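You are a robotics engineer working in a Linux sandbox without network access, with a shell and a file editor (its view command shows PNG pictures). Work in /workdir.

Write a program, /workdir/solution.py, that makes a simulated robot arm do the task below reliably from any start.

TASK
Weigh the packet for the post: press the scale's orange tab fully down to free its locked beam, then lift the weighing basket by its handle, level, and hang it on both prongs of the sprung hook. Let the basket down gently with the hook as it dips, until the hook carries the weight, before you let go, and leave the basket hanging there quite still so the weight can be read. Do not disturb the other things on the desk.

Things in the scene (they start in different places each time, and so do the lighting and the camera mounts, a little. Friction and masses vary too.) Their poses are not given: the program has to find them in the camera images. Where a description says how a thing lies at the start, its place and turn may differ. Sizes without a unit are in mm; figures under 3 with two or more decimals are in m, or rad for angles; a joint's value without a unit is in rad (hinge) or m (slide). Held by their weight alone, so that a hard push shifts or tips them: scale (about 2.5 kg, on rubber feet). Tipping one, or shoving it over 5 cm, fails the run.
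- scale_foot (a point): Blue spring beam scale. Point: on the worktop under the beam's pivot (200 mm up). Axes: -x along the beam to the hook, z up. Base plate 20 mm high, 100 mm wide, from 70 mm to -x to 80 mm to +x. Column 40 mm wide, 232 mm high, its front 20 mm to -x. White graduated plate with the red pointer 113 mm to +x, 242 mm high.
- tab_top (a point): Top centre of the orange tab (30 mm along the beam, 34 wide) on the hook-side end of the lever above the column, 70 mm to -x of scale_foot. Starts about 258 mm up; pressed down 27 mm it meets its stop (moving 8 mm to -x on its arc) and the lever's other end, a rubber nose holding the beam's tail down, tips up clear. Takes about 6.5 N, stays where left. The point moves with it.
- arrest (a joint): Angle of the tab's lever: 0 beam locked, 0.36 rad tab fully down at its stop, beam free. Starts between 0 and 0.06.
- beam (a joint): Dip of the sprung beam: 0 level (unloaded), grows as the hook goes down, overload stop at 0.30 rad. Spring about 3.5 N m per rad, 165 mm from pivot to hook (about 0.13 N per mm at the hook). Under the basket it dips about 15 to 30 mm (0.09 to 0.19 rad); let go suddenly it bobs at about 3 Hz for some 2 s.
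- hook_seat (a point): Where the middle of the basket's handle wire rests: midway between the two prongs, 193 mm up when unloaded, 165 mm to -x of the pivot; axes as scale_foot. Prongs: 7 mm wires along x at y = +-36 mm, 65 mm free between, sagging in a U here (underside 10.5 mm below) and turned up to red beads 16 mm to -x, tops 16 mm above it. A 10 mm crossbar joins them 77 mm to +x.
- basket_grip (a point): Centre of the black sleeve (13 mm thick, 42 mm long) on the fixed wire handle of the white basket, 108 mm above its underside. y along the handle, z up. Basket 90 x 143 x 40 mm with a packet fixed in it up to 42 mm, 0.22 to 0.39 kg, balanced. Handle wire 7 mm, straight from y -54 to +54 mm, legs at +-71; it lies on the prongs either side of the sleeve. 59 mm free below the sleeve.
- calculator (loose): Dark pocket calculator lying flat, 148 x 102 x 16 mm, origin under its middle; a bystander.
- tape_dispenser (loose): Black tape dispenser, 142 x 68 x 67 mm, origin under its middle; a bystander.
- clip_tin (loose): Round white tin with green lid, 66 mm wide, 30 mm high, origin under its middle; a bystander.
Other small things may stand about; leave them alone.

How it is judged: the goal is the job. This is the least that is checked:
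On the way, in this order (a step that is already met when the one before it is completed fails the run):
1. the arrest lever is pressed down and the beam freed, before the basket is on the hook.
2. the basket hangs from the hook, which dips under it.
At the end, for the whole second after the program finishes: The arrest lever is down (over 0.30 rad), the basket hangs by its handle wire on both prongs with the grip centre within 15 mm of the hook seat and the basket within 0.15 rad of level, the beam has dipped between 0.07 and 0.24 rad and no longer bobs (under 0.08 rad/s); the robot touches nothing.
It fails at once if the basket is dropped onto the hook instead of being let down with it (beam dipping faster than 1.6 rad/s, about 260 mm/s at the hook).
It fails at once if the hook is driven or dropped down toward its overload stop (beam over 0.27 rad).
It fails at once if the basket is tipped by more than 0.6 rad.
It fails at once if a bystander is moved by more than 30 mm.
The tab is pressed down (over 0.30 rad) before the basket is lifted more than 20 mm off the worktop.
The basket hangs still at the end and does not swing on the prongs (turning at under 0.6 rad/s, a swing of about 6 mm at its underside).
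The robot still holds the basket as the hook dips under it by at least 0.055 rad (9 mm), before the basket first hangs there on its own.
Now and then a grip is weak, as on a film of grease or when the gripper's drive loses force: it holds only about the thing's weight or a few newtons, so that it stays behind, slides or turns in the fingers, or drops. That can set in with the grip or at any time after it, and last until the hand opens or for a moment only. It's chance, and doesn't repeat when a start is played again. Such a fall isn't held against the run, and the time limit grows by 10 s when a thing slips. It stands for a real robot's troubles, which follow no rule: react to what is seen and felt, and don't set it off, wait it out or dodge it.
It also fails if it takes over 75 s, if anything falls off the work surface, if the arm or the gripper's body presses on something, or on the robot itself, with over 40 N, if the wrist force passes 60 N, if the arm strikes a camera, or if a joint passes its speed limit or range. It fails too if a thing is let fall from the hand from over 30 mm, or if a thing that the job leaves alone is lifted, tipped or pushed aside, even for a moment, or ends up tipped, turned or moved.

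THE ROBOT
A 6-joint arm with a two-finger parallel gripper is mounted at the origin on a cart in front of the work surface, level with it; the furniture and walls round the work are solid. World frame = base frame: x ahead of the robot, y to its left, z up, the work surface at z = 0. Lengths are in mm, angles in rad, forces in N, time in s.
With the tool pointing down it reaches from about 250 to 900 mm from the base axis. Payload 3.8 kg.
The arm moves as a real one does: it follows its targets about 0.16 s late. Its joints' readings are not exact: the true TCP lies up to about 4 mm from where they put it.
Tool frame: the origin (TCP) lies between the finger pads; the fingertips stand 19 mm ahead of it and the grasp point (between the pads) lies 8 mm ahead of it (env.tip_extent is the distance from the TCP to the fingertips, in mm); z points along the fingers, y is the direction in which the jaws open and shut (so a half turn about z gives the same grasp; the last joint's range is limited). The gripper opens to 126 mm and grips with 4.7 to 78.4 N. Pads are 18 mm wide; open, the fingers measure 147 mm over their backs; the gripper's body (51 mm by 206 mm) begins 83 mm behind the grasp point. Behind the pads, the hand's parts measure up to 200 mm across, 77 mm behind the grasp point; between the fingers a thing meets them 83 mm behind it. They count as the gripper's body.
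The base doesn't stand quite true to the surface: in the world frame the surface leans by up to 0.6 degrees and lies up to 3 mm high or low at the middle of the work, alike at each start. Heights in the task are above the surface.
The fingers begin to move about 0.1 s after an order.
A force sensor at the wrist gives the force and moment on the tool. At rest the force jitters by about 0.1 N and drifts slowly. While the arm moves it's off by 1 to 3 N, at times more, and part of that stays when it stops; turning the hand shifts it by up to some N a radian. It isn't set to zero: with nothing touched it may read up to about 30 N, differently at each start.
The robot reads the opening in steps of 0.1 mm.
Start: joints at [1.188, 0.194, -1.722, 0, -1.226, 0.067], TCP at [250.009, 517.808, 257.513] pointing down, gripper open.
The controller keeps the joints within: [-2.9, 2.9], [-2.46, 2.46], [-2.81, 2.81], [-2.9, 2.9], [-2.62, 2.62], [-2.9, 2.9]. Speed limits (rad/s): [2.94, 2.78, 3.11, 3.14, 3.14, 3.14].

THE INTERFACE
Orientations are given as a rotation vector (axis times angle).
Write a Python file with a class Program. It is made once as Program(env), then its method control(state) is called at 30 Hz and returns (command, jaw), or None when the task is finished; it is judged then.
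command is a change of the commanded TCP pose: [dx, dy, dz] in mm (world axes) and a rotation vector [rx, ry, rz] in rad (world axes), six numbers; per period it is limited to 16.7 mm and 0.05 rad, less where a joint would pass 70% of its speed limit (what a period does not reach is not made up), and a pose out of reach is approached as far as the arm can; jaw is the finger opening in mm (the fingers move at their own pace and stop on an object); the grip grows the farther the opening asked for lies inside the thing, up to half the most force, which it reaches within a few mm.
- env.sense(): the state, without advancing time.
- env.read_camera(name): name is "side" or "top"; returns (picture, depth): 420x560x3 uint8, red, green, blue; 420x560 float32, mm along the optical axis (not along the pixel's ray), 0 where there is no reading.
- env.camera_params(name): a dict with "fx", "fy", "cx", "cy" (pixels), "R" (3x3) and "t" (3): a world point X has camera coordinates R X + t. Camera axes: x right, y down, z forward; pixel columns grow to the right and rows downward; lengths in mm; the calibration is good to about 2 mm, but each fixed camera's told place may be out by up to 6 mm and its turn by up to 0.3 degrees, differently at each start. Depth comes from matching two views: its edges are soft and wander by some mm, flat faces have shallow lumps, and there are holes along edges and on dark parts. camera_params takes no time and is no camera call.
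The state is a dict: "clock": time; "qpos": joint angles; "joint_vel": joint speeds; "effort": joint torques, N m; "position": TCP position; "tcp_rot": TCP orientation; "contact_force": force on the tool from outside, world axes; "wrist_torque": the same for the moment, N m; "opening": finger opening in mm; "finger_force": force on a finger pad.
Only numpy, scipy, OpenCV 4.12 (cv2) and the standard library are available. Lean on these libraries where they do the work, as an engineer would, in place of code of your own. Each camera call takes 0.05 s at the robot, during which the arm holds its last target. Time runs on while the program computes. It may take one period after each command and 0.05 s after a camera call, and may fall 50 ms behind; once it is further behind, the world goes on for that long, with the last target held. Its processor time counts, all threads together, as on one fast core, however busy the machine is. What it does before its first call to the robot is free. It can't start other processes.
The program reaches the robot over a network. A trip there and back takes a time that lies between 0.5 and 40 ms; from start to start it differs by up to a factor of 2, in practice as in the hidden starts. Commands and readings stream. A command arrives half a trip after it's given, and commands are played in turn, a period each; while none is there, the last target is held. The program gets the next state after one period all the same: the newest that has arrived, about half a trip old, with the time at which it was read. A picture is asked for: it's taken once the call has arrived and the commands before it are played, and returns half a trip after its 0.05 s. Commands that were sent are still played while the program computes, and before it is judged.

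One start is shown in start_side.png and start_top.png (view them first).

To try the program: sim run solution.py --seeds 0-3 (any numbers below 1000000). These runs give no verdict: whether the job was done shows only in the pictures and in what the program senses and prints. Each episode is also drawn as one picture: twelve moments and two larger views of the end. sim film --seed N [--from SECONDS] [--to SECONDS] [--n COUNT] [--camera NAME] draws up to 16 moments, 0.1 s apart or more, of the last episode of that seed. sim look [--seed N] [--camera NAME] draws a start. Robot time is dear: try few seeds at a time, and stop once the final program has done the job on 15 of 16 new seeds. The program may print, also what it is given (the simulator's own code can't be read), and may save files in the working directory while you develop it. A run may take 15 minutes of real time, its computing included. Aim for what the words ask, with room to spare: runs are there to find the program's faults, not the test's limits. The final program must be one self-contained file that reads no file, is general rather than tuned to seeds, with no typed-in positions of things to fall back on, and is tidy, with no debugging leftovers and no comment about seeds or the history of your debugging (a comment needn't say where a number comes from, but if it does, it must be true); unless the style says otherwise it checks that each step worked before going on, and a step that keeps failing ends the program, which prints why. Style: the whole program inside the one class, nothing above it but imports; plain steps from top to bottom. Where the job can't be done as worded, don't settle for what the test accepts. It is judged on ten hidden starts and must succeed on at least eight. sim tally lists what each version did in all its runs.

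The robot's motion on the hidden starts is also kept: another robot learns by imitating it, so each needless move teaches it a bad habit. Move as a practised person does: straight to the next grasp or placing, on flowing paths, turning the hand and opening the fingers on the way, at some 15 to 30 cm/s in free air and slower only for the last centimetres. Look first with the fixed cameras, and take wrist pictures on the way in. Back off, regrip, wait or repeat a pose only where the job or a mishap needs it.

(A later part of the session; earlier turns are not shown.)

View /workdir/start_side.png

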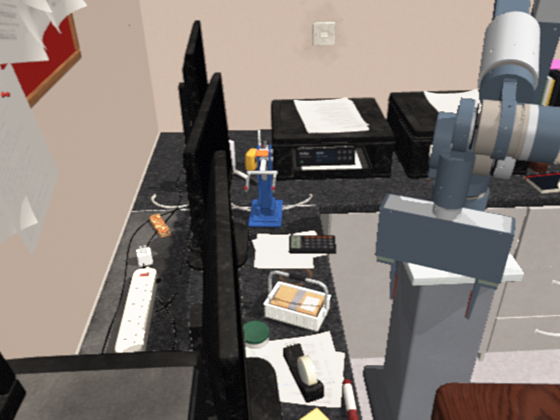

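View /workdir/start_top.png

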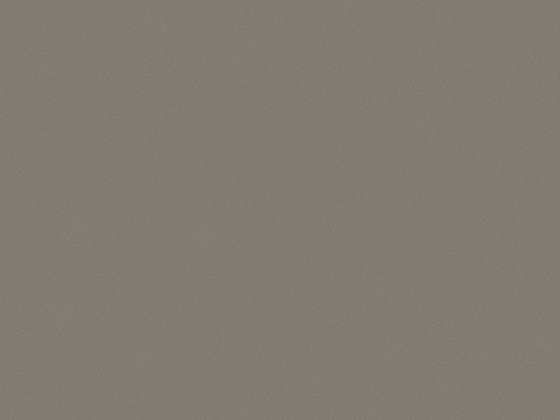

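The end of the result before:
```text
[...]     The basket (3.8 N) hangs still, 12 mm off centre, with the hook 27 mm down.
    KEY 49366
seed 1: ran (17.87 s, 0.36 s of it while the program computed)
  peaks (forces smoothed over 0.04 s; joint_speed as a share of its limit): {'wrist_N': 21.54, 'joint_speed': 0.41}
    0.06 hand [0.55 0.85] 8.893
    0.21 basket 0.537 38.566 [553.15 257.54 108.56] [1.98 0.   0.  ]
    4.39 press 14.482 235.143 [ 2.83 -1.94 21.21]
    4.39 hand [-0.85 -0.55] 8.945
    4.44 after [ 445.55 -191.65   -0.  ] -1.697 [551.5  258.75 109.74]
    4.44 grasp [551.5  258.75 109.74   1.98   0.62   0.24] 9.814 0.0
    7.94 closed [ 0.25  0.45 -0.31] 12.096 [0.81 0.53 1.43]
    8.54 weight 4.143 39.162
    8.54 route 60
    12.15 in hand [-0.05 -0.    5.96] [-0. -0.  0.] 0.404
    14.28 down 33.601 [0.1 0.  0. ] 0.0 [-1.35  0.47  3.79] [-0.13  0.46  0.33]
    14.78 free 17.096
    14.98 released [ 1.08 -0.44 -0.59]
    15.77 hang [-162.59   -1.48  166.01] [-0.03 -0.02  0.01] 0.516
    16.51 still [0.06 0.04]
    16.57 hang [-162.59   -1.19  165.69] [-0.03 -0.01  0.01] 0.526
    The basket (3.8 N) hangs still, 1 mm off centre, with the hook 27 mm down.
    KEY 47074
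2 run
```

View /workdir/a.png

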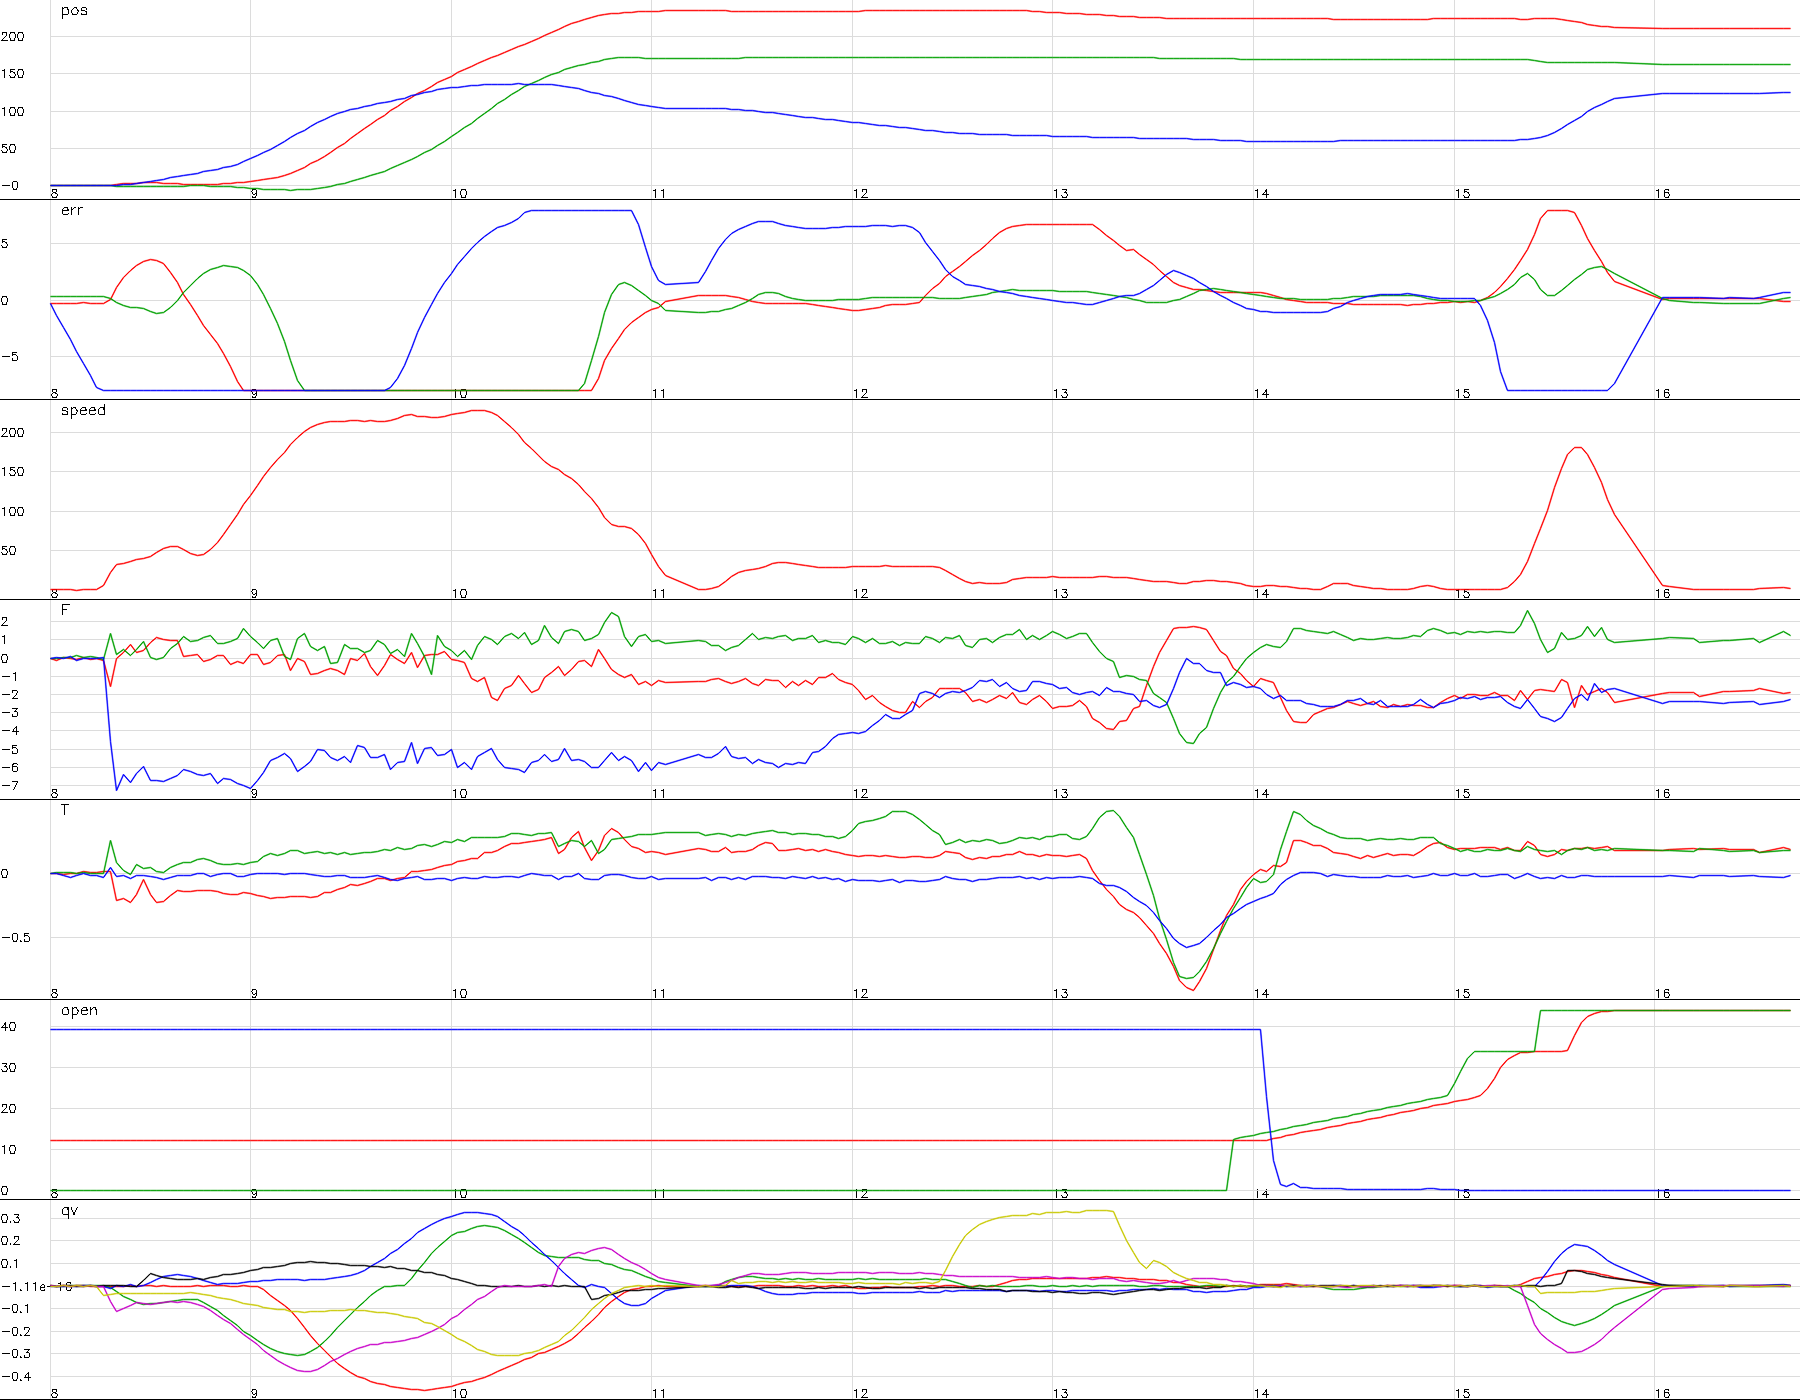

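```bash
cd /workdir; cp solution.py logged.py; sed -i '/self\.log(/d; /^        z = self.force(4)$/d' solution.py; cat solution.py; awk 'length>120' solution.py
```

```text
import itertools
from collections import deque

import cv2
import numpy as np
from scipy import ndimage, optimize
from scipy.interpolate import BSpline
from scipy.spatial import cKDTree
from scipy.spatial.transform import Rotation


class Program:
    """Frees the beam scale, then hangs the basket on its hook.

    Only the side camera sees the desk. Its told pose is corrected from where it sees the
    hand, and the desk's height is felt at the tab's stop.

    A hand pose is [x, y, z, heading, lean, roll]: the TCP, the turn about the vertical, the
    lean about the handle's axis and the roll about the jaw's axis. The basket's frame has its
    origin in the sleeve and x along the handle. Steps are generators of commands.
    """

    DT = 1 / 30
    TRIES = 3
    METRIC = np.array([1, 1, 1, 210, 210, 210])  # mm of path per unit of a pose

    # The scale, in its own frame.
    MARKS = np.array([[-181, 36, 204], [-181, -36, 204], [-70, 0, 255]])  # beads and tab
    TAB_UP = np.array([-70, 0, 258])
    TAB_DOWN = np.array([-78, 0, 231])
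    TAB_SLOPE = np.tan(0.36)
    PIVOT = np.array([0, 0, 200])
    SEAT = np.array([-165, 0, 193])
    HOOK = np.array([(x, y, 205) for x in (-181, -150, -120, -88) for y in (-36, 36)] + [TAB_DOWN])
    SPRING = 0.13  # N per mm at the hook

    # The basket.
    GRIP_HEIGHT = 108
    PACKET_DROP = 66  # from the sleeve down to the packet's top
    RIM = np.array(list(itertools.product(np.linspace(-72, 72, 7), (-45, 0, 45), [-68])))
    FAIR_MATCH = 0.28

    # The arm: shoulder height, upper arm, forearm, shoulder and wrist offsets, wrist to TCP.
    LINKS = (309.6, 459.8, 515.7, 15.4, 54.0, 328.9)
    JOINT_SPEED = 1.6

    # The hand: boxes round its housing and its open fingers, in the tool frame.
    HOUSING = np.array([[-25.2, -102, -180], [25.2, 102, -83]])
    FINGERS = np.array([[-10, -34, -83], [10, 34, 19]])
    OPEN = 44

    def __init__(self, env):
        self.env = env
        self.forces = deque(maxlen=30)
        self.steps = self.job()

    def control(self, state):
        self.state = state
        self.forces.append(state["contact_force"])
        try:
            if np.linalg.norm(self.forces[-1] - self.forces[0]) > 38:
                raise RuntimeError("the hand ran into something")
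            return next(self.steps, None)
        except RuntimeError as reason:
            print("Stopped:", reason)
            return None

    # ------------------------------------------------------------------ the job

    def job(self):
        self.pose = self.measured_pose()
        self.jaw = self.state["opening"]
        self.on_hook, self.weight = False, 3.0
        yield from self.survey()
        yield from self.press_tab()
        for _ in range(self.TRIES + 1):
            self.eased_on = False
            if (yield from self.pick_up()) and (yield from self.carry()):
                yield from self.let_down()
            yield from self.let_go()
            yield from self.find_basket_again()
            if not self.on_hook:
                print("The basket got away from the fingers.")
            elif (yield from self.rests_seated()) and self.eased_on:
                _, aside, above = self.in_scale(self.grip) - self.SEAT
                print(f"The basket ({self.weight:.1f} N) hangs still, {abs(aside):.0f} mm off centre, "
                      f"with the hook {-above:.0f} mm down.")
                return
            else:
                print("The basket was not properly let down on the hook.")
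        raise RuntimeError("the basket could not be hung")

    def survey(self):
        """Find the desk, the scale, the basket and the tall things round them."""
        told = self.env.camera_params("side")
        self.told_R, self.told_t = np.array(told["R"]), np.array(told["t"])
        self.cam_R, self.cam_t = self.told_R, self.told_t
        self.focal = np.array([told["fx"], told["fy"]])
        self.centre = np.array([told["cx"], told["cy"]])
        self.sightings = []
        for _ in range(self.TRIES):
            rgb, depth = self.look()
            self.correct_camera(rgb)
            cloud = self.cloud(depth)
            self.find_desk(cloud)
            if self.find_scale(rgb, cloud) and self.find_basket(rgb, cloud):
                self.find_obstacles(depth, cloud)
                self.first_depth = depth
                self.state = self.env.sense()
                self.pose = self.measured_pose()
                return
            yield from self.wait(0.2)
        raise RuntimeError("the scale and the basket are not both in view")

    def press_tab(self):
        """Push the tab down and along its arc with shut fingertips until it meets its stop."""
        self.jaw = 0
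        options = np.array([[*self.on_scale(self.TAB_DOWN), heading, 0, 0] for heading in np.arange(-0.5, 1.6, 0.1)])
        heading = options[np.argmin(abs(options[:, 3] - self.pose[3]) + self.crowding(options)), 3]

        def tips_at(depth):
            spot = self.TAB_UP + [-0.45 * depth, 0, self.env.tip_extent - depth]
            return np.r_[self.on_scale(spot), heading, 0, 0]

        for _ in range(self.TRIES):
            depth, push = -9, 0
            above = tips_at(-50)
            yield from self.move(self.route([(self.pose + above) / 2, above, tips_at(depth)], [1]), end=45)
            zero = self.force(4)
            while push < 13 and depth < 42:
                depth += self.DT * (45 if depth < 21 else 16)
                yield self.go(tips_at(depth))
                push = (self.force(2) - zero)[2]
            yield self.go(np.r_[self.state["position"], self.pose[3:]])
            yield from self.wait(0.1)
            rgb, _ = self.look()
            tips = self.state["position"][2] - self.env.tip_extent
            if push >= 13 and abs(tips - self.TAB_DOWN[2]) < 13:
                self.correct_camera(rgb)
                self.level_on_tab()
                return
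            yield from self.move([tips_at(-60)])
            self.correct_camera(self.look()[0])
            self.place_scale(self.foot[2])
        raise RuntimeError("the tab did not go down to its stop")

    def pick_up(self):
        """Take the sleeve from above, lift the basket just clear and feel its weight."""
        self.choose_tuck()
        grasp = self.choose_grasp()
        back = np.r_[self.hand(grasp).apply([0, 0, -1]), 0, 0, 0]
        via = [grasp + 30 * back]
        if np.linalg.norm((grasp + 65 * back - self.pose) * self.METRIC) > 45:
            up = self.pose + [0, 0, np.clip(self.TAB_UP[2] + 40 - self.pose[2], 5, 45), 0, 0, 0]
            above = grasp + 110 * back
            between = (up + above) / 2
            between[2] = max(up[2], above[2])
            via = self.route([up, between, above, *via], [0, 1, 1])
        yield from self.move(via, end=100, jaw=self.OPEN)
        yield from self.move([grasp], speed=100, start=100, accel=350)
        yield from self.arrive()

        clear = 9 + (self.on_scale(self.SEAT)[2] - self.grip[2] if self.on_hook else 0)
        for _ in range(self.TRIES):
            yield from self.move_jaw(17, 120)
            zero = self.force(4)
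            yield from self.move_jaw(0, 60)
            yield from self.wait(0.1)
            start = self.state["position"][2]
            while self.firm() and self.state["position"][2] < start + clear and self.pose[2] < start + clear + 20:
                yield self.go(self.pose + [0, 0, 32 * self.DT, 0, 0, 0])
            pull = (zero - self.force(7))[2]
            if not self.holding():
                return False
            if self.firm() and pull > 1.6:
                if pull < 4.8:  # any more is not the basket's weight alone
                    self.weight = np.clip(pull - 0.3, 2.1, 3.8)  # less the force that speeds the hand up
                return True
            print("The grip is weak; gripping afresh.")
            yield from self.move([grasp], speed=40)
            yield from self.wait(0.2)
            self.jaw = self.state["opening"]
            yield from self.move_jaw(self.OPEN, 120)
            yield from self.wait(0.15)
        return False

    def carry(self):
        """Bring the handle over the beads to just above the seat, and see how it sits in the fingers."""
        via = [self.hook_pose(self.SEAT + [0, 0, 14])]
        if not self.on_hook:
            x, y, _ = self.in_scale(self.grip) - self.SEAT
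            inward = np.array([1, np.clip(y / min(x, -1), -0.45, 0.45), 0])
            via = [self.hook_pose(self.SEAT - ahead * inward + [0, 0, 41]) for ahead in (100, 40, 0)] + via
            out_from_under = self.turn(self.scale_yaw) @ [-1.5 * max(0, x + 110), 0, 0]
            up = self.pose + np.r_[out_from_under + [0, 0, 70], 0, 0, 0]
            via = self.route([up, (up + via[0]) / 2, *via], [0.3, 1, 1], basket=True)
        yield from self.move(via, speed=230, start=32, accel=350, loaded=True)
        self.laden = self.force(20)
        yield from self.wait(0.17)
        if self.holding():
            self.see_basket_in_hand()
        return self.holding()

    def let_down(self):
        """Sink with the hook until it has the whole weight, giving way so the wire finds the seat."""
        zero = self.force(3)
        yield from self.move([self.hook_pose(self.SEAT + [0, 0, 11])], speed=40, end=30, loaded=True)
        dip, give, blocked, rested = -11, np.zeros(3), False, 0
        goals = deque(maxlen=8)
        deadline = self.state["clock"] + 8
        while self.holding() and rested < 8:
            if self.state["clock"] > deadline:
                raise RuntimeError("something keeps the basket from going down with the hook")
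            reached = dip - (self.state["position"][2] - self.pose[2])
            along, aside, load = (self.force(1) - zero) @ self.turn(self.scale_yaw)
            if reached < -6 and load < 1.5 and abs(aside) < 1.5:
                zero = self.force(10)
                zero[2] = min(zero[2], self.laden[2] + 0.8)  # the handle may have slid onto the prongs already
            self.eased_on |= reached > 5 and (self.force(5) - zero)[2] > 1.4
            blocked |= self.eased_on and -aside * np.sign(self.tuck) > 3
            goals.append(reached + (self.weight - min(load, self.weight + 1)) / self.SPRING)
            left = min(np.mean(goals), 35) - dip

            if load > self.weight + 3:  # caught on something that is not the hook
                dip -= 30 * self.DT
            elif left > 0.8 or dip < 0:
                dip += self.DT * np.clip(6 + 5 * left, 10, 30)
            elif abs(self.tuck) > 0.2 and not blocked:
                self.tuck -= np.sign(self.tuck) * 0.5 * self.DT
            else:
                rested += 1
            drift = [np.clip(3 * along, -3, 3) * self.eased_on, 3 * (aside - np.clip(aside, -2, 2)), 0]
            give = np.clip(give + self.DT * np.array(drift), [-5, -3, 0], [7, 3, 0])
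            yield self.go(self.hook_pose(self.seat_at(dip) + give))

    def let_go(self):
        """Open slowly until the sleeve rests against neither pad, then draw the fingers out."""
        if self.holding():
            self.jaw = self.state["opening"]
            while self.jaw < 26 and (self.state["finger_force"] > 0.05 or self.state["opening"] < 14):
                self.jaw += 10 * self.DT
                yield self.go(self.pose)
        yield from self.move_jaw(self.OPEN - 10, 90)
        back = np.r_[self.hand(self.pose).apply([0, 0, -1]), 0, 0, 0]
        yield from self.move([self.pose + 65 * back], speed=160, jaw=self.OPEN)

    def rests_seated(self):
        """Watch the basket until it is still for a whole swing. True if it then hangs as it should."""
        spot = self.project(self.grip - [0, 0, self.PACKET_DROP + 15])[None].astype(np.float32)
        first = cv2.cvtColor(self.look()[0], cv2.COLOR_RGB2GRAY)
        track = deque([spot[0]], maxlen=6)
        deadline = self.state["clock"] + 15
        while len(track) < track.maxlen or np.ptp(track, axis=0).max() > 0.3:
            if self.state["clock"] > deadline:
                raise RuntimeError("the basket does not come to rest")
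            yield from self.wait(0.05)
            rgb, _ = self.look()
            grey = cv2.cvtColor(rgb, cv2.COLOR_RGB2GRAY)
            track.append(cv2.calcOpticalFlowPyrLK(first, grey, spot, None, winSize=(45, 17), maxLevel=0)[0][0])
        if not self.find_basket_on_hook(rgb):
            return False
        _, aside, above = self.in_scale(self.grip) - self.SEAT
        return abs(aside) < 14 and above < -9 and self.basket_R[2, 2] > np.cos(0.13)

    def find_basket_again(self):
        """See where the basket is, now that it is out of the hand: on the hook, or anywhere below."""
        for _ in range(self.TRIES):
            rgb, depth = self.look()
            self.on_hook = self.find_basket_on_hook(rgb)
            if self.on_hook or self.find_basket(rgb, self.cloud(depth), may_lean=True):
                return
            yield from self.move([self.pose + np.r_[-0.1 * self.pose[:2], 40, 0, 0, 0]])
        raise RuntimeError("the basket is not to be seen upright, on the hook or on the desk")

    # ------------------------------------------------------------------ planning

    def on_scale(self, point):
        return self.foot + point @ self.turn(self.scale_yaw).T

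    def in_scale(self, point):
        return (point - self.foot) @ self.turn(self.scale_yaw)

    def seat_at(self, dip):
        """The hook's seat, in the scale's frame, when it has sunk by dip (if negative, above it)."""
        angle = np.arcsin(max(dip, 0) / 165)
        return self.PIVOT + Rotation.from_rotvec([0, -angle, 0]).apply(self.SEAT - self.PIVOT) - [0, 0, min(dip, 0)]

    def tucked(self, point, tuck):
        """The sleeve's place and the basket's rotation for a point of the scale's frame.

        A tuck of up to 1 either way keeps the basket off something beside the hook: it slides
        the handle across the prongs, then also swivels it about the prong on that side, which
        takes the other end up the other prong's slope.
        """
        shift = -9 * np.clip(3 * tuck, -1, 1)
        swivel = 0.52 * (tuck - np.clip(tuck, -1 / 3, 1 / 3))
        inward = 45 * np.tan(abs(swivel))
        return (self.on_scale(point + [inward, shift, 0.36 * inward]),
                Rotation.from_euler("ZY", [self.hook_heading + swivel, 0.36 * swivel]))

    def hook_pose(self, point):
        """The hand pose that holds the basket ready to hang, its sleeve at a point of the scale's frame."""
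        place, basket = self.tucked(point, self.tuck)
        hand = basket * self.hold
        return np.r_[place - hand.apply(self.sleeve), self.angles(hand)]

    def choose_tuck(self):
        """The least tuck that leaves the basket room at the hook."""
        def cost(tuck):
            place, basket = self.tucked(self.SEAT, tuck)
            room, _ = self.obstacles.query((basket.apply(self.RIM) + place)[:, :2])
            return abs(tuck) + max(0, 20 - room.min())
< truncated lines 313-430 >
...RIES):
            for _ in range(15):
                yield self.go(target)
                if np.linalg.norm(self.state["position"] - target[:3]) < 3.5:
                    return
            self.pose = self.measured_pose()
            self.pose[3] = np.unwrap([target[3], self.pose[3]])[1]
            yield from self.move([target], speed=60)
        raise RuntimeError("the hand does not get to the handle")

    def move_jaw(self, opening, speed):
        while abs(opening - self.jaw) > 1e-6:
            self.jaw += np.clip(opening - self.jaw, -speed * self.DT, speed * self.DT)
            yield self.go(self.pose)

    def spline(self, via, count):
        points = np.vstack([self.pose, *via])
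        degree = min(3, len(via))
        knots = np.r_[np.zeros(degree), np.linspace(0, 1, len(points) - degree + 1), np.ones(degree)]
        return BSpline(knots, points, degree)(np.linspace(0, 1, count))

    def move(self, via, speed=280, start=0, end=0, accel=600, jaw=None, loaded=False):
        """Follow a spline over control points, setting the jaw once under way.

        If loaded, stop as soon as the basket is gone from the fingers.
        """
        path = self.spline(via, 200)
        strides = np.linalg.norm(np.diff(path, axis=0) * self.METRIC, axis=1)
        joint_strides = abs(np.diff(np.unwrap(self.joints(path), axis=0), axis=0)).max(axis=1)
        way = np.r_[0, np.cumsum(np.maximum(strides, joint_strides * speed / self.JOINT_SPEED))]
        done, pace = 0.0, start
        while done < way[-1] and (self.holding() or not loaded):
            if jaw is not None and done > min(25, way[-1] / 2):
                self.jaw = jaw
            pace = min(speed, pace + accel * self.DT, np.sqrt(end ** 2 + 1.4 * accel * (way[-1] - done)))
            done += pace * self.DT
            yield self.go(np.array([np.interp(done, way, axis) for axis in path.T]))

    # ------------------------------------------------------------------ the camera

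    def look(self):
        picture = self.env.read_camera("side")
        self.state = self.env.sense()
        return picture

    def project(self, points):
        seen = points @ self.cam_R.T + self.cam_t
        return seen[..., :2] / seen[..., 2:] * self.focal + self.centre

    def unproject(self, pixels, depth):
        flat = (pixels - self.centre) / self.focal
        rays = np.concatenate([flat, np.ones_like(flat[..., :1])], axis=-1)
        return (rays * depth[..., None] - self.cam_t) @ self.cam_R

    def at_height(self, pixels, z):
        eye = -self.cam_t @ self.cam_R
        rays = self.unproject(pixels, np.ones(pixels.shape[:-1])) - eye
        return eye + rays * (z - eye[2]) / rays[..., 2:]

    def cloud(self, depth):
        rows, columns = np.indices(depth.shape)
        return self.unproject(np.dstack([columns, rows]), np.where(depth > 0, depth, np.nan))

    @staticmethod
    def sample(channel, pixels):
        return ndimage.map_coordinates(channel, [pixels[..., 1], pixels[..., 0]], order=1, mode="nearest")

    def correct_camera(self, rgb):
        """Find the edges of the hand's housing, and refit the camera's pose to all such sightings."""
        hand, tcp = Rotation.from_rotvec(self.state["tcp_rot"]), self.state["position"]
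        eye = hand.inv().apply(-self.cam_t @ self.cam_R - tcp)
        facing = np.array([eye < self.HOUSING[0], eye > self.HOUSING[1]])
        points, directions = [], []
        for axis, (a, b) in itertools.product(range(3), itertools.product((0, 1), repeat=2)):
            i, j = (axis + 1) % 3, (axis + 2) % 3
            if facing[a, i] or facing[b, j]:
                for s in np.arange(self.HOUSING[0, axis] + 5, self.HOUSING[1, axis] - 4, 5):
                    points.append(np.roll([s, self.HOUSING[a, i], self.HOUSING[b, j]], axis))
                    directions.append(np.eye(3)[axis])
        points = hand.apply(points) + tcp
        pixels = self.project(points)
        normals = (self.project(points + hand.apply(directions)) - pixels)[:, ::-1] * [1, -1]
        normals /= np.linalg.norm(normals, axis=1, keepdims=True)
        channels = cv2.split(cv2.GaussianBlur(rgb.astype(np.float32), (0, 0), 0.7))

        shift = np.zeros(2)
        for step, count in ((1, 11 if not self.sightings else 5), (0.15, 5)):
            shifts = shift + step * (np.indices((2 * count + 1,) * 2).reshape(2, -1).T - count)
            tried = pixels + shifts[:, None]
            contrast = sum((self.sample(c, tried + normals) - self.sample(c, tried - normals)) ** 2 for c in channels)
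            scores = np.mean((contrast + 16) ** 0.25, axis=1)
            shift = shifts[scores.argmax()]
        middle = points.mean(axis=0)
        self.sightings.append((middle, self.project(middle) + shift))

        def misfit(error):
            spin = Rotation.from_rotvec(0.003 * error[3:]).as_matrix()
            self.cam_R, self.cam_t = spin @ self.told_R, spin @ self.told_t + 4 * error[:3]
            return np.concatenate([error] + [(self.project(point) - pixel) / 0.3 for point, pixel in self.sightings])

        misfit(optimize.least_squares(misfit, np.zeros(6)).x)

    # ------------------------------------------------------------------ finding things

    def desk_at(self, point):
        return point[..., :2] @ self.desk[:2] + self.desk[2]

    def find_desk(self, cloud):
        points = cloud[(abs(cloud[..., 2]) < 15) & (np.hypot(cloud[..., 0], cloud[..., 1]) < 900)][::5]
        if len(points) < 200:
            raise RuntimeError("the desk is not in view")
        terms = np.c_[points[:, :2], np.ones(len(points))]
        self.desk = optimize.least_squares(lambda plane: terms @ plane - points[:, 2], np.zeros(3), lambda _: terms,
                                           loss="cauchy", f_scale=3, x_scale=[0.01, 0.01, 3]).x
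        self.depth_bias = 0

    def find_obstacles(self, depth, cloud):
        """The ground plan of everything taller than the scale, other than the arm."""
        smooth = ndimage.maximum_filter(depth, 3) - ndimage.minimum_filter(depth, 3) < 60
        points = cloud[smooth & (cloud[..., 2] > 290) & (cloud[..., 2] < 600)][:, :2]
        arm = self.state["position"][:2]
        along = np.clip(points @ arm / (arm @ arm), 0, 1)
        points = points[np.linalg.norm(points - along[:, None] * arm, axis=1) > 200]
        self.obstacles = cKDTree(np.unique(np.round(points / 2) * 2, axis=0))

    def find_scale(self, rgb, cloud):
        """Start from the blue column, then pin the pose down by the two red beads and the tab."""
        r, g, b = cv2.split(rgb.astype(np.float32))
        height = cloud[..., 2] - self.desk_at(cloud)
        blue = (b - r > 25) & (b > 1.3 * r) & (b > 1.2 * g) & (height > 40) & (height < 140)
        if blue.sum() < 60:
            return False
        labels, _ = ndimage.label(blue)
        column = np.median(cloud[labels == np.bincount(labels[blue]).argmax()], axis=0)
        red = np.maximum(r - 1.57 * g + 0.57 * b, 0)
        orange = np.clip(np.minimum(2 * (r - g) - (g - b) - 40, 2 * (g - b) - 30), 0, 40)
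        bead_map = cv2.GaussianBlur(np.maximum(r - g - 1.5 * abs(g - b), 0), (0, 0), 1.5)
        tab_map = cv2.GaussianBlur(orange, (0, 0), 2)

        feet = np.mgrid[-32:33:4, -40:41:5, :1].reshape(3, -1).T + [*column[:2], self.desk_at(column)]
        yaws = np.arange(-np.pi, np.pi, 0.03)
        pixels = self.project(np.array([self.MARKS @ self.turn(yaw).T for yaw in yaws])[:, None] + feet[:, None])
        scores = self.sample(bead_map, pixels[..., :2, :]).prod(axis=-1) * self.sample(tab_map, pixels[..., 2, :])
        best = np.unravel_index(scores.argmax(), scores.shape)
        if scores[best] < 1000:
            return False
        self.mark_pixels = pixels[best]
        for spot, colour, size in zip(self.mark_pixels, (red, red, orange), (4, 4, 10)):
            for _ in range(3):
                corner = np.round(spot).astype(int) - size
                patch = colour[corner[1]:, corner[0]:][:2 * size + 1, :2 * size + 1]
                spot[:] = corner + ndimage.center_of_mass(np.maximum(patch - 0.2 * patch.max(), 0))[::-1]
        self.foot, self.scale_yaw = feet[best[1]], yaws[best[0]]
        return self.place_scale(self.foot[2]) < 2

    def place_scale(self, desk_height):
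        """Fit the scale's pose to its marks for a height of the desk. Returns the misfit in pixels."""
        weights = [[1, 1], [1, 1], [1, 0.1]]  # the tab's height at the start varies

        def misfit(p):
            marks = self.MARKS @ self.turn(p[2]).T + [p[0], p[1], desk_height]
            return ((self.project(marks) - self.mark_pixels) * weights).ravel()

        fit = optimize.least_squares(misfit, [*self.foot[:2], self.scale_yaw])
        self.foot, self.scale_yaw = np.r_[fit.x[:2], desk_height], fit.x[2]
        self.hook_heading = (self.scale_yaw + 1.5 * np.pi) % (2 * np.pi) - np.pi
        return abs(fit.fun).max()

    def level_on_tab(self):
        """Set the desk's height so that the fingertips just rest on the pressed tab; refit the rest."""
        corners = np.array(list(itertools.product((-9, 9), (-6, 6), [self.env.tip_extent])))
        tips = Rotation.from_rotvec(self.state["tcp_rot"]).apply(corners) + self.state["position"]

        def gap(desk_height):
            self.place_scale(desk_height)
            over = (tips - self.foot) @ self.turn(self.scale_yaw) - self.TAB_DOWN
            return np.min(over[:, 2] - self.TAB_SLOPE * np.minimum(over[:, 0], 14))

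        self.place_scale(optimize.newton(gap, self.foot[2], x1=self.foot[2] + 1, tol=0.1))
        self.find_desk(self.cloud(self.first_depth))
        self.depth_bias = self.desk_at(self.foot) - self.foot[2]
        self.desk[2] -= self.depth_bias
        packet = self.at_height(self.packet_pixel, self.desk_at(self.grip) + self.GRIP_HEIGHT - self.PACKET_DROP)
        self.grip = packet + [0, 0, self.PACKET_DROP]

    def find_basket(self, rgb, cloud, may_lean=False):
        """Start from the tan packet, then fit the basket's outline.

        After a fall it may lean on something; its height then comes from the depth picture.
        """
        r, g, b = cv2.split(rgb.astype(np.float32))
        height = cloud[..., 2] - self.desk_at(cloud) - self.depth_bias
        reach = np.hypot(cloud[..., 0], cloud[..., 1])
        tan = (r - b > 0.3 * (r + 40)) & (r > 80) & (b > 0.42 * r) & (g > 0.65 * r)
        tan &= (height > 27) & (height < (85 if may_lean else 65)) & (reach > 250) & (reach < 800)
        if tan.sum() < 60:
            return False
        labels, _ = ndimage.label(ndimage.binary_dilation(tan, iterations=6))
        packet = tan & (labels == np.bincount(labels[tan]).argmax())
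        top = self.GRIP_HEIGHT - self.PACKET_DROP
        propped = may_lean and np.median(height[packet]) > top + 5
        level = self.desk_at(np.median(cloud[packet], axis=0)) + (np.median(height[packet]) if propped else top)
        outline = self.at_height(np.argwhere(packet)[:, ::-1], level)
        middle, _, angle = cv2.minAreaRect(outline[:, :2].astype(np.float32))
        turns = 0.3 * np.eye(3) if propped else 0.16 * np.eye(3)[2:]
        fits = [self.fit_basket(rgb, self.turn(np.radians(angle + quarter)), np.r_[middle, level],
                                16 * np.eye(3)[:2], turns, about=-self.PACKET_DROP) for quarter in (0, 90)]
        self.basket_R, self.grip, match = max(fits, key=lambda fit: fit[2])
        self.packet_pixel = self.project(self.grip - [0, 0, self.PACKET_DROP])
        return match > self.FAIR_MATCH

    def find_basket_on_hook(self, rgb):
        """Fit the basket as it would hang from the seat."""
        square = self.turn(self.hook_heading)
        R, grip, match = self.fit_basket(rgb, square, self.on_scale(self.seat_at(22)),
                                         [18 * square[:, 0], [0, 0, 18]], 0.2 * np.eye(3))
        if match > self.FAIR_MATCH:
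            self.basket_R, self.grip = R, grip
        return match > self.FAIR_MATCH

    def see_basket_in_hand(self):
        """Measure how far the basket has slid or turned in the fingers, so as to allow for it."""
        rgb, _ = self.look()
        tcp, hand = self.state["position"], Rotation.from_rotvec(self.state["tcp_rot"])
        expected = (hand * self.hold.inv()).as_matrix()
        R, grip, match = self.fit_basket(rgb, expected, tcp + hand.apply([0, 0, 6]),
                                         hand.apply([[18, 0, 0], [0, 0, 14]]), 0.25 * np.eye(3)[:2])
        if match > self.FAIR_MATCH:
            self.sleeve = hand.inv().apply(grip - tcp)
            if R[:, 2] @ expected[:, 2] < np.cos(0.08):
                self.hold = Rotation.from_matrix(R.T) * hand

    def fit_basket(self, rgb, R, place, shifts, turns, about=0):
        """Fit the packet's edges and the white rim, near a guessed rotation and place.

        The place is that of the point at height `about` on the basket's upright axis.
        The rows of shifts (world axes) and turns (basket's axes) span the search.
        Returns the basket's rotation, the sleeve's place and the match, about 0.6 when good.
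        """
        r, _, b = cv2.split(cv2.GaussianBlur(rgb.astype(np.float32), (0, 0), 0.6))
        tan, white = np.clip(3 * (r - b) / (r + 40) - 0.3, 0, 1), b / 255

        def across(x, z):
            return list(itertools.product((-x, x), np.linspace(-32, 32, 14), [z]))

        def outline(x, y, z):
            return across(x, z) + list(itertools.product(np.linspace(-53, 53, 22), (-y, y), [z]))

        top = -self.PACKET_DROP - 2  # seen from aslant, the edges lie a little under the packet's top
        packet = [outline(54.5, 33.5, top) + across(13.5, top), outline(60, 39, top) + across(8, top)]
        rim = [outline(66 + d, 42.3 + d, top - 2) for d in (0, -5, 5)]
        packet, rim = np.array(packet), np.array(rim)

        def poses(p):
            rotations = R @ Rotation.from_rotvec(p[:, len(shifts):] @ turns).as_matrix()
            return rotations, place + p[:, :len(shifts)] @ shifts - about * rotations[:, :, 2]

        def match(p):
            rotations, places = poses(p)
            on_packet, on_rim = (self.project(model @ rotations.transpose(0, 2, 1)[:, None] + places[:, None, None])
                                 for model in (packet, rim))
            return (self.sample(tan, on_packet).mean(axis=2) @ [1, -1]
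                    + self.sample(white, on_rim).mean(axis=2) @ [1, -0.5, -0.5])

        size = len(shifts) + len(turns)
        fit = optimize.differential_evolution(lambda p: -match(p.T), [(-1, 1)] * size, popsize=9, maxiter=40, tol=0.002,
                                              x0=np.zeros(size), seed=0, polish=False, vectorized=True, updating="deferred")
        rotations, places = poses(fit.x[None])
        return rotations[0], places[0], -fit.fun
                                              x0=np.zeros(size), seed=0, polish=False, vectorized=True, updating="deferred")
```

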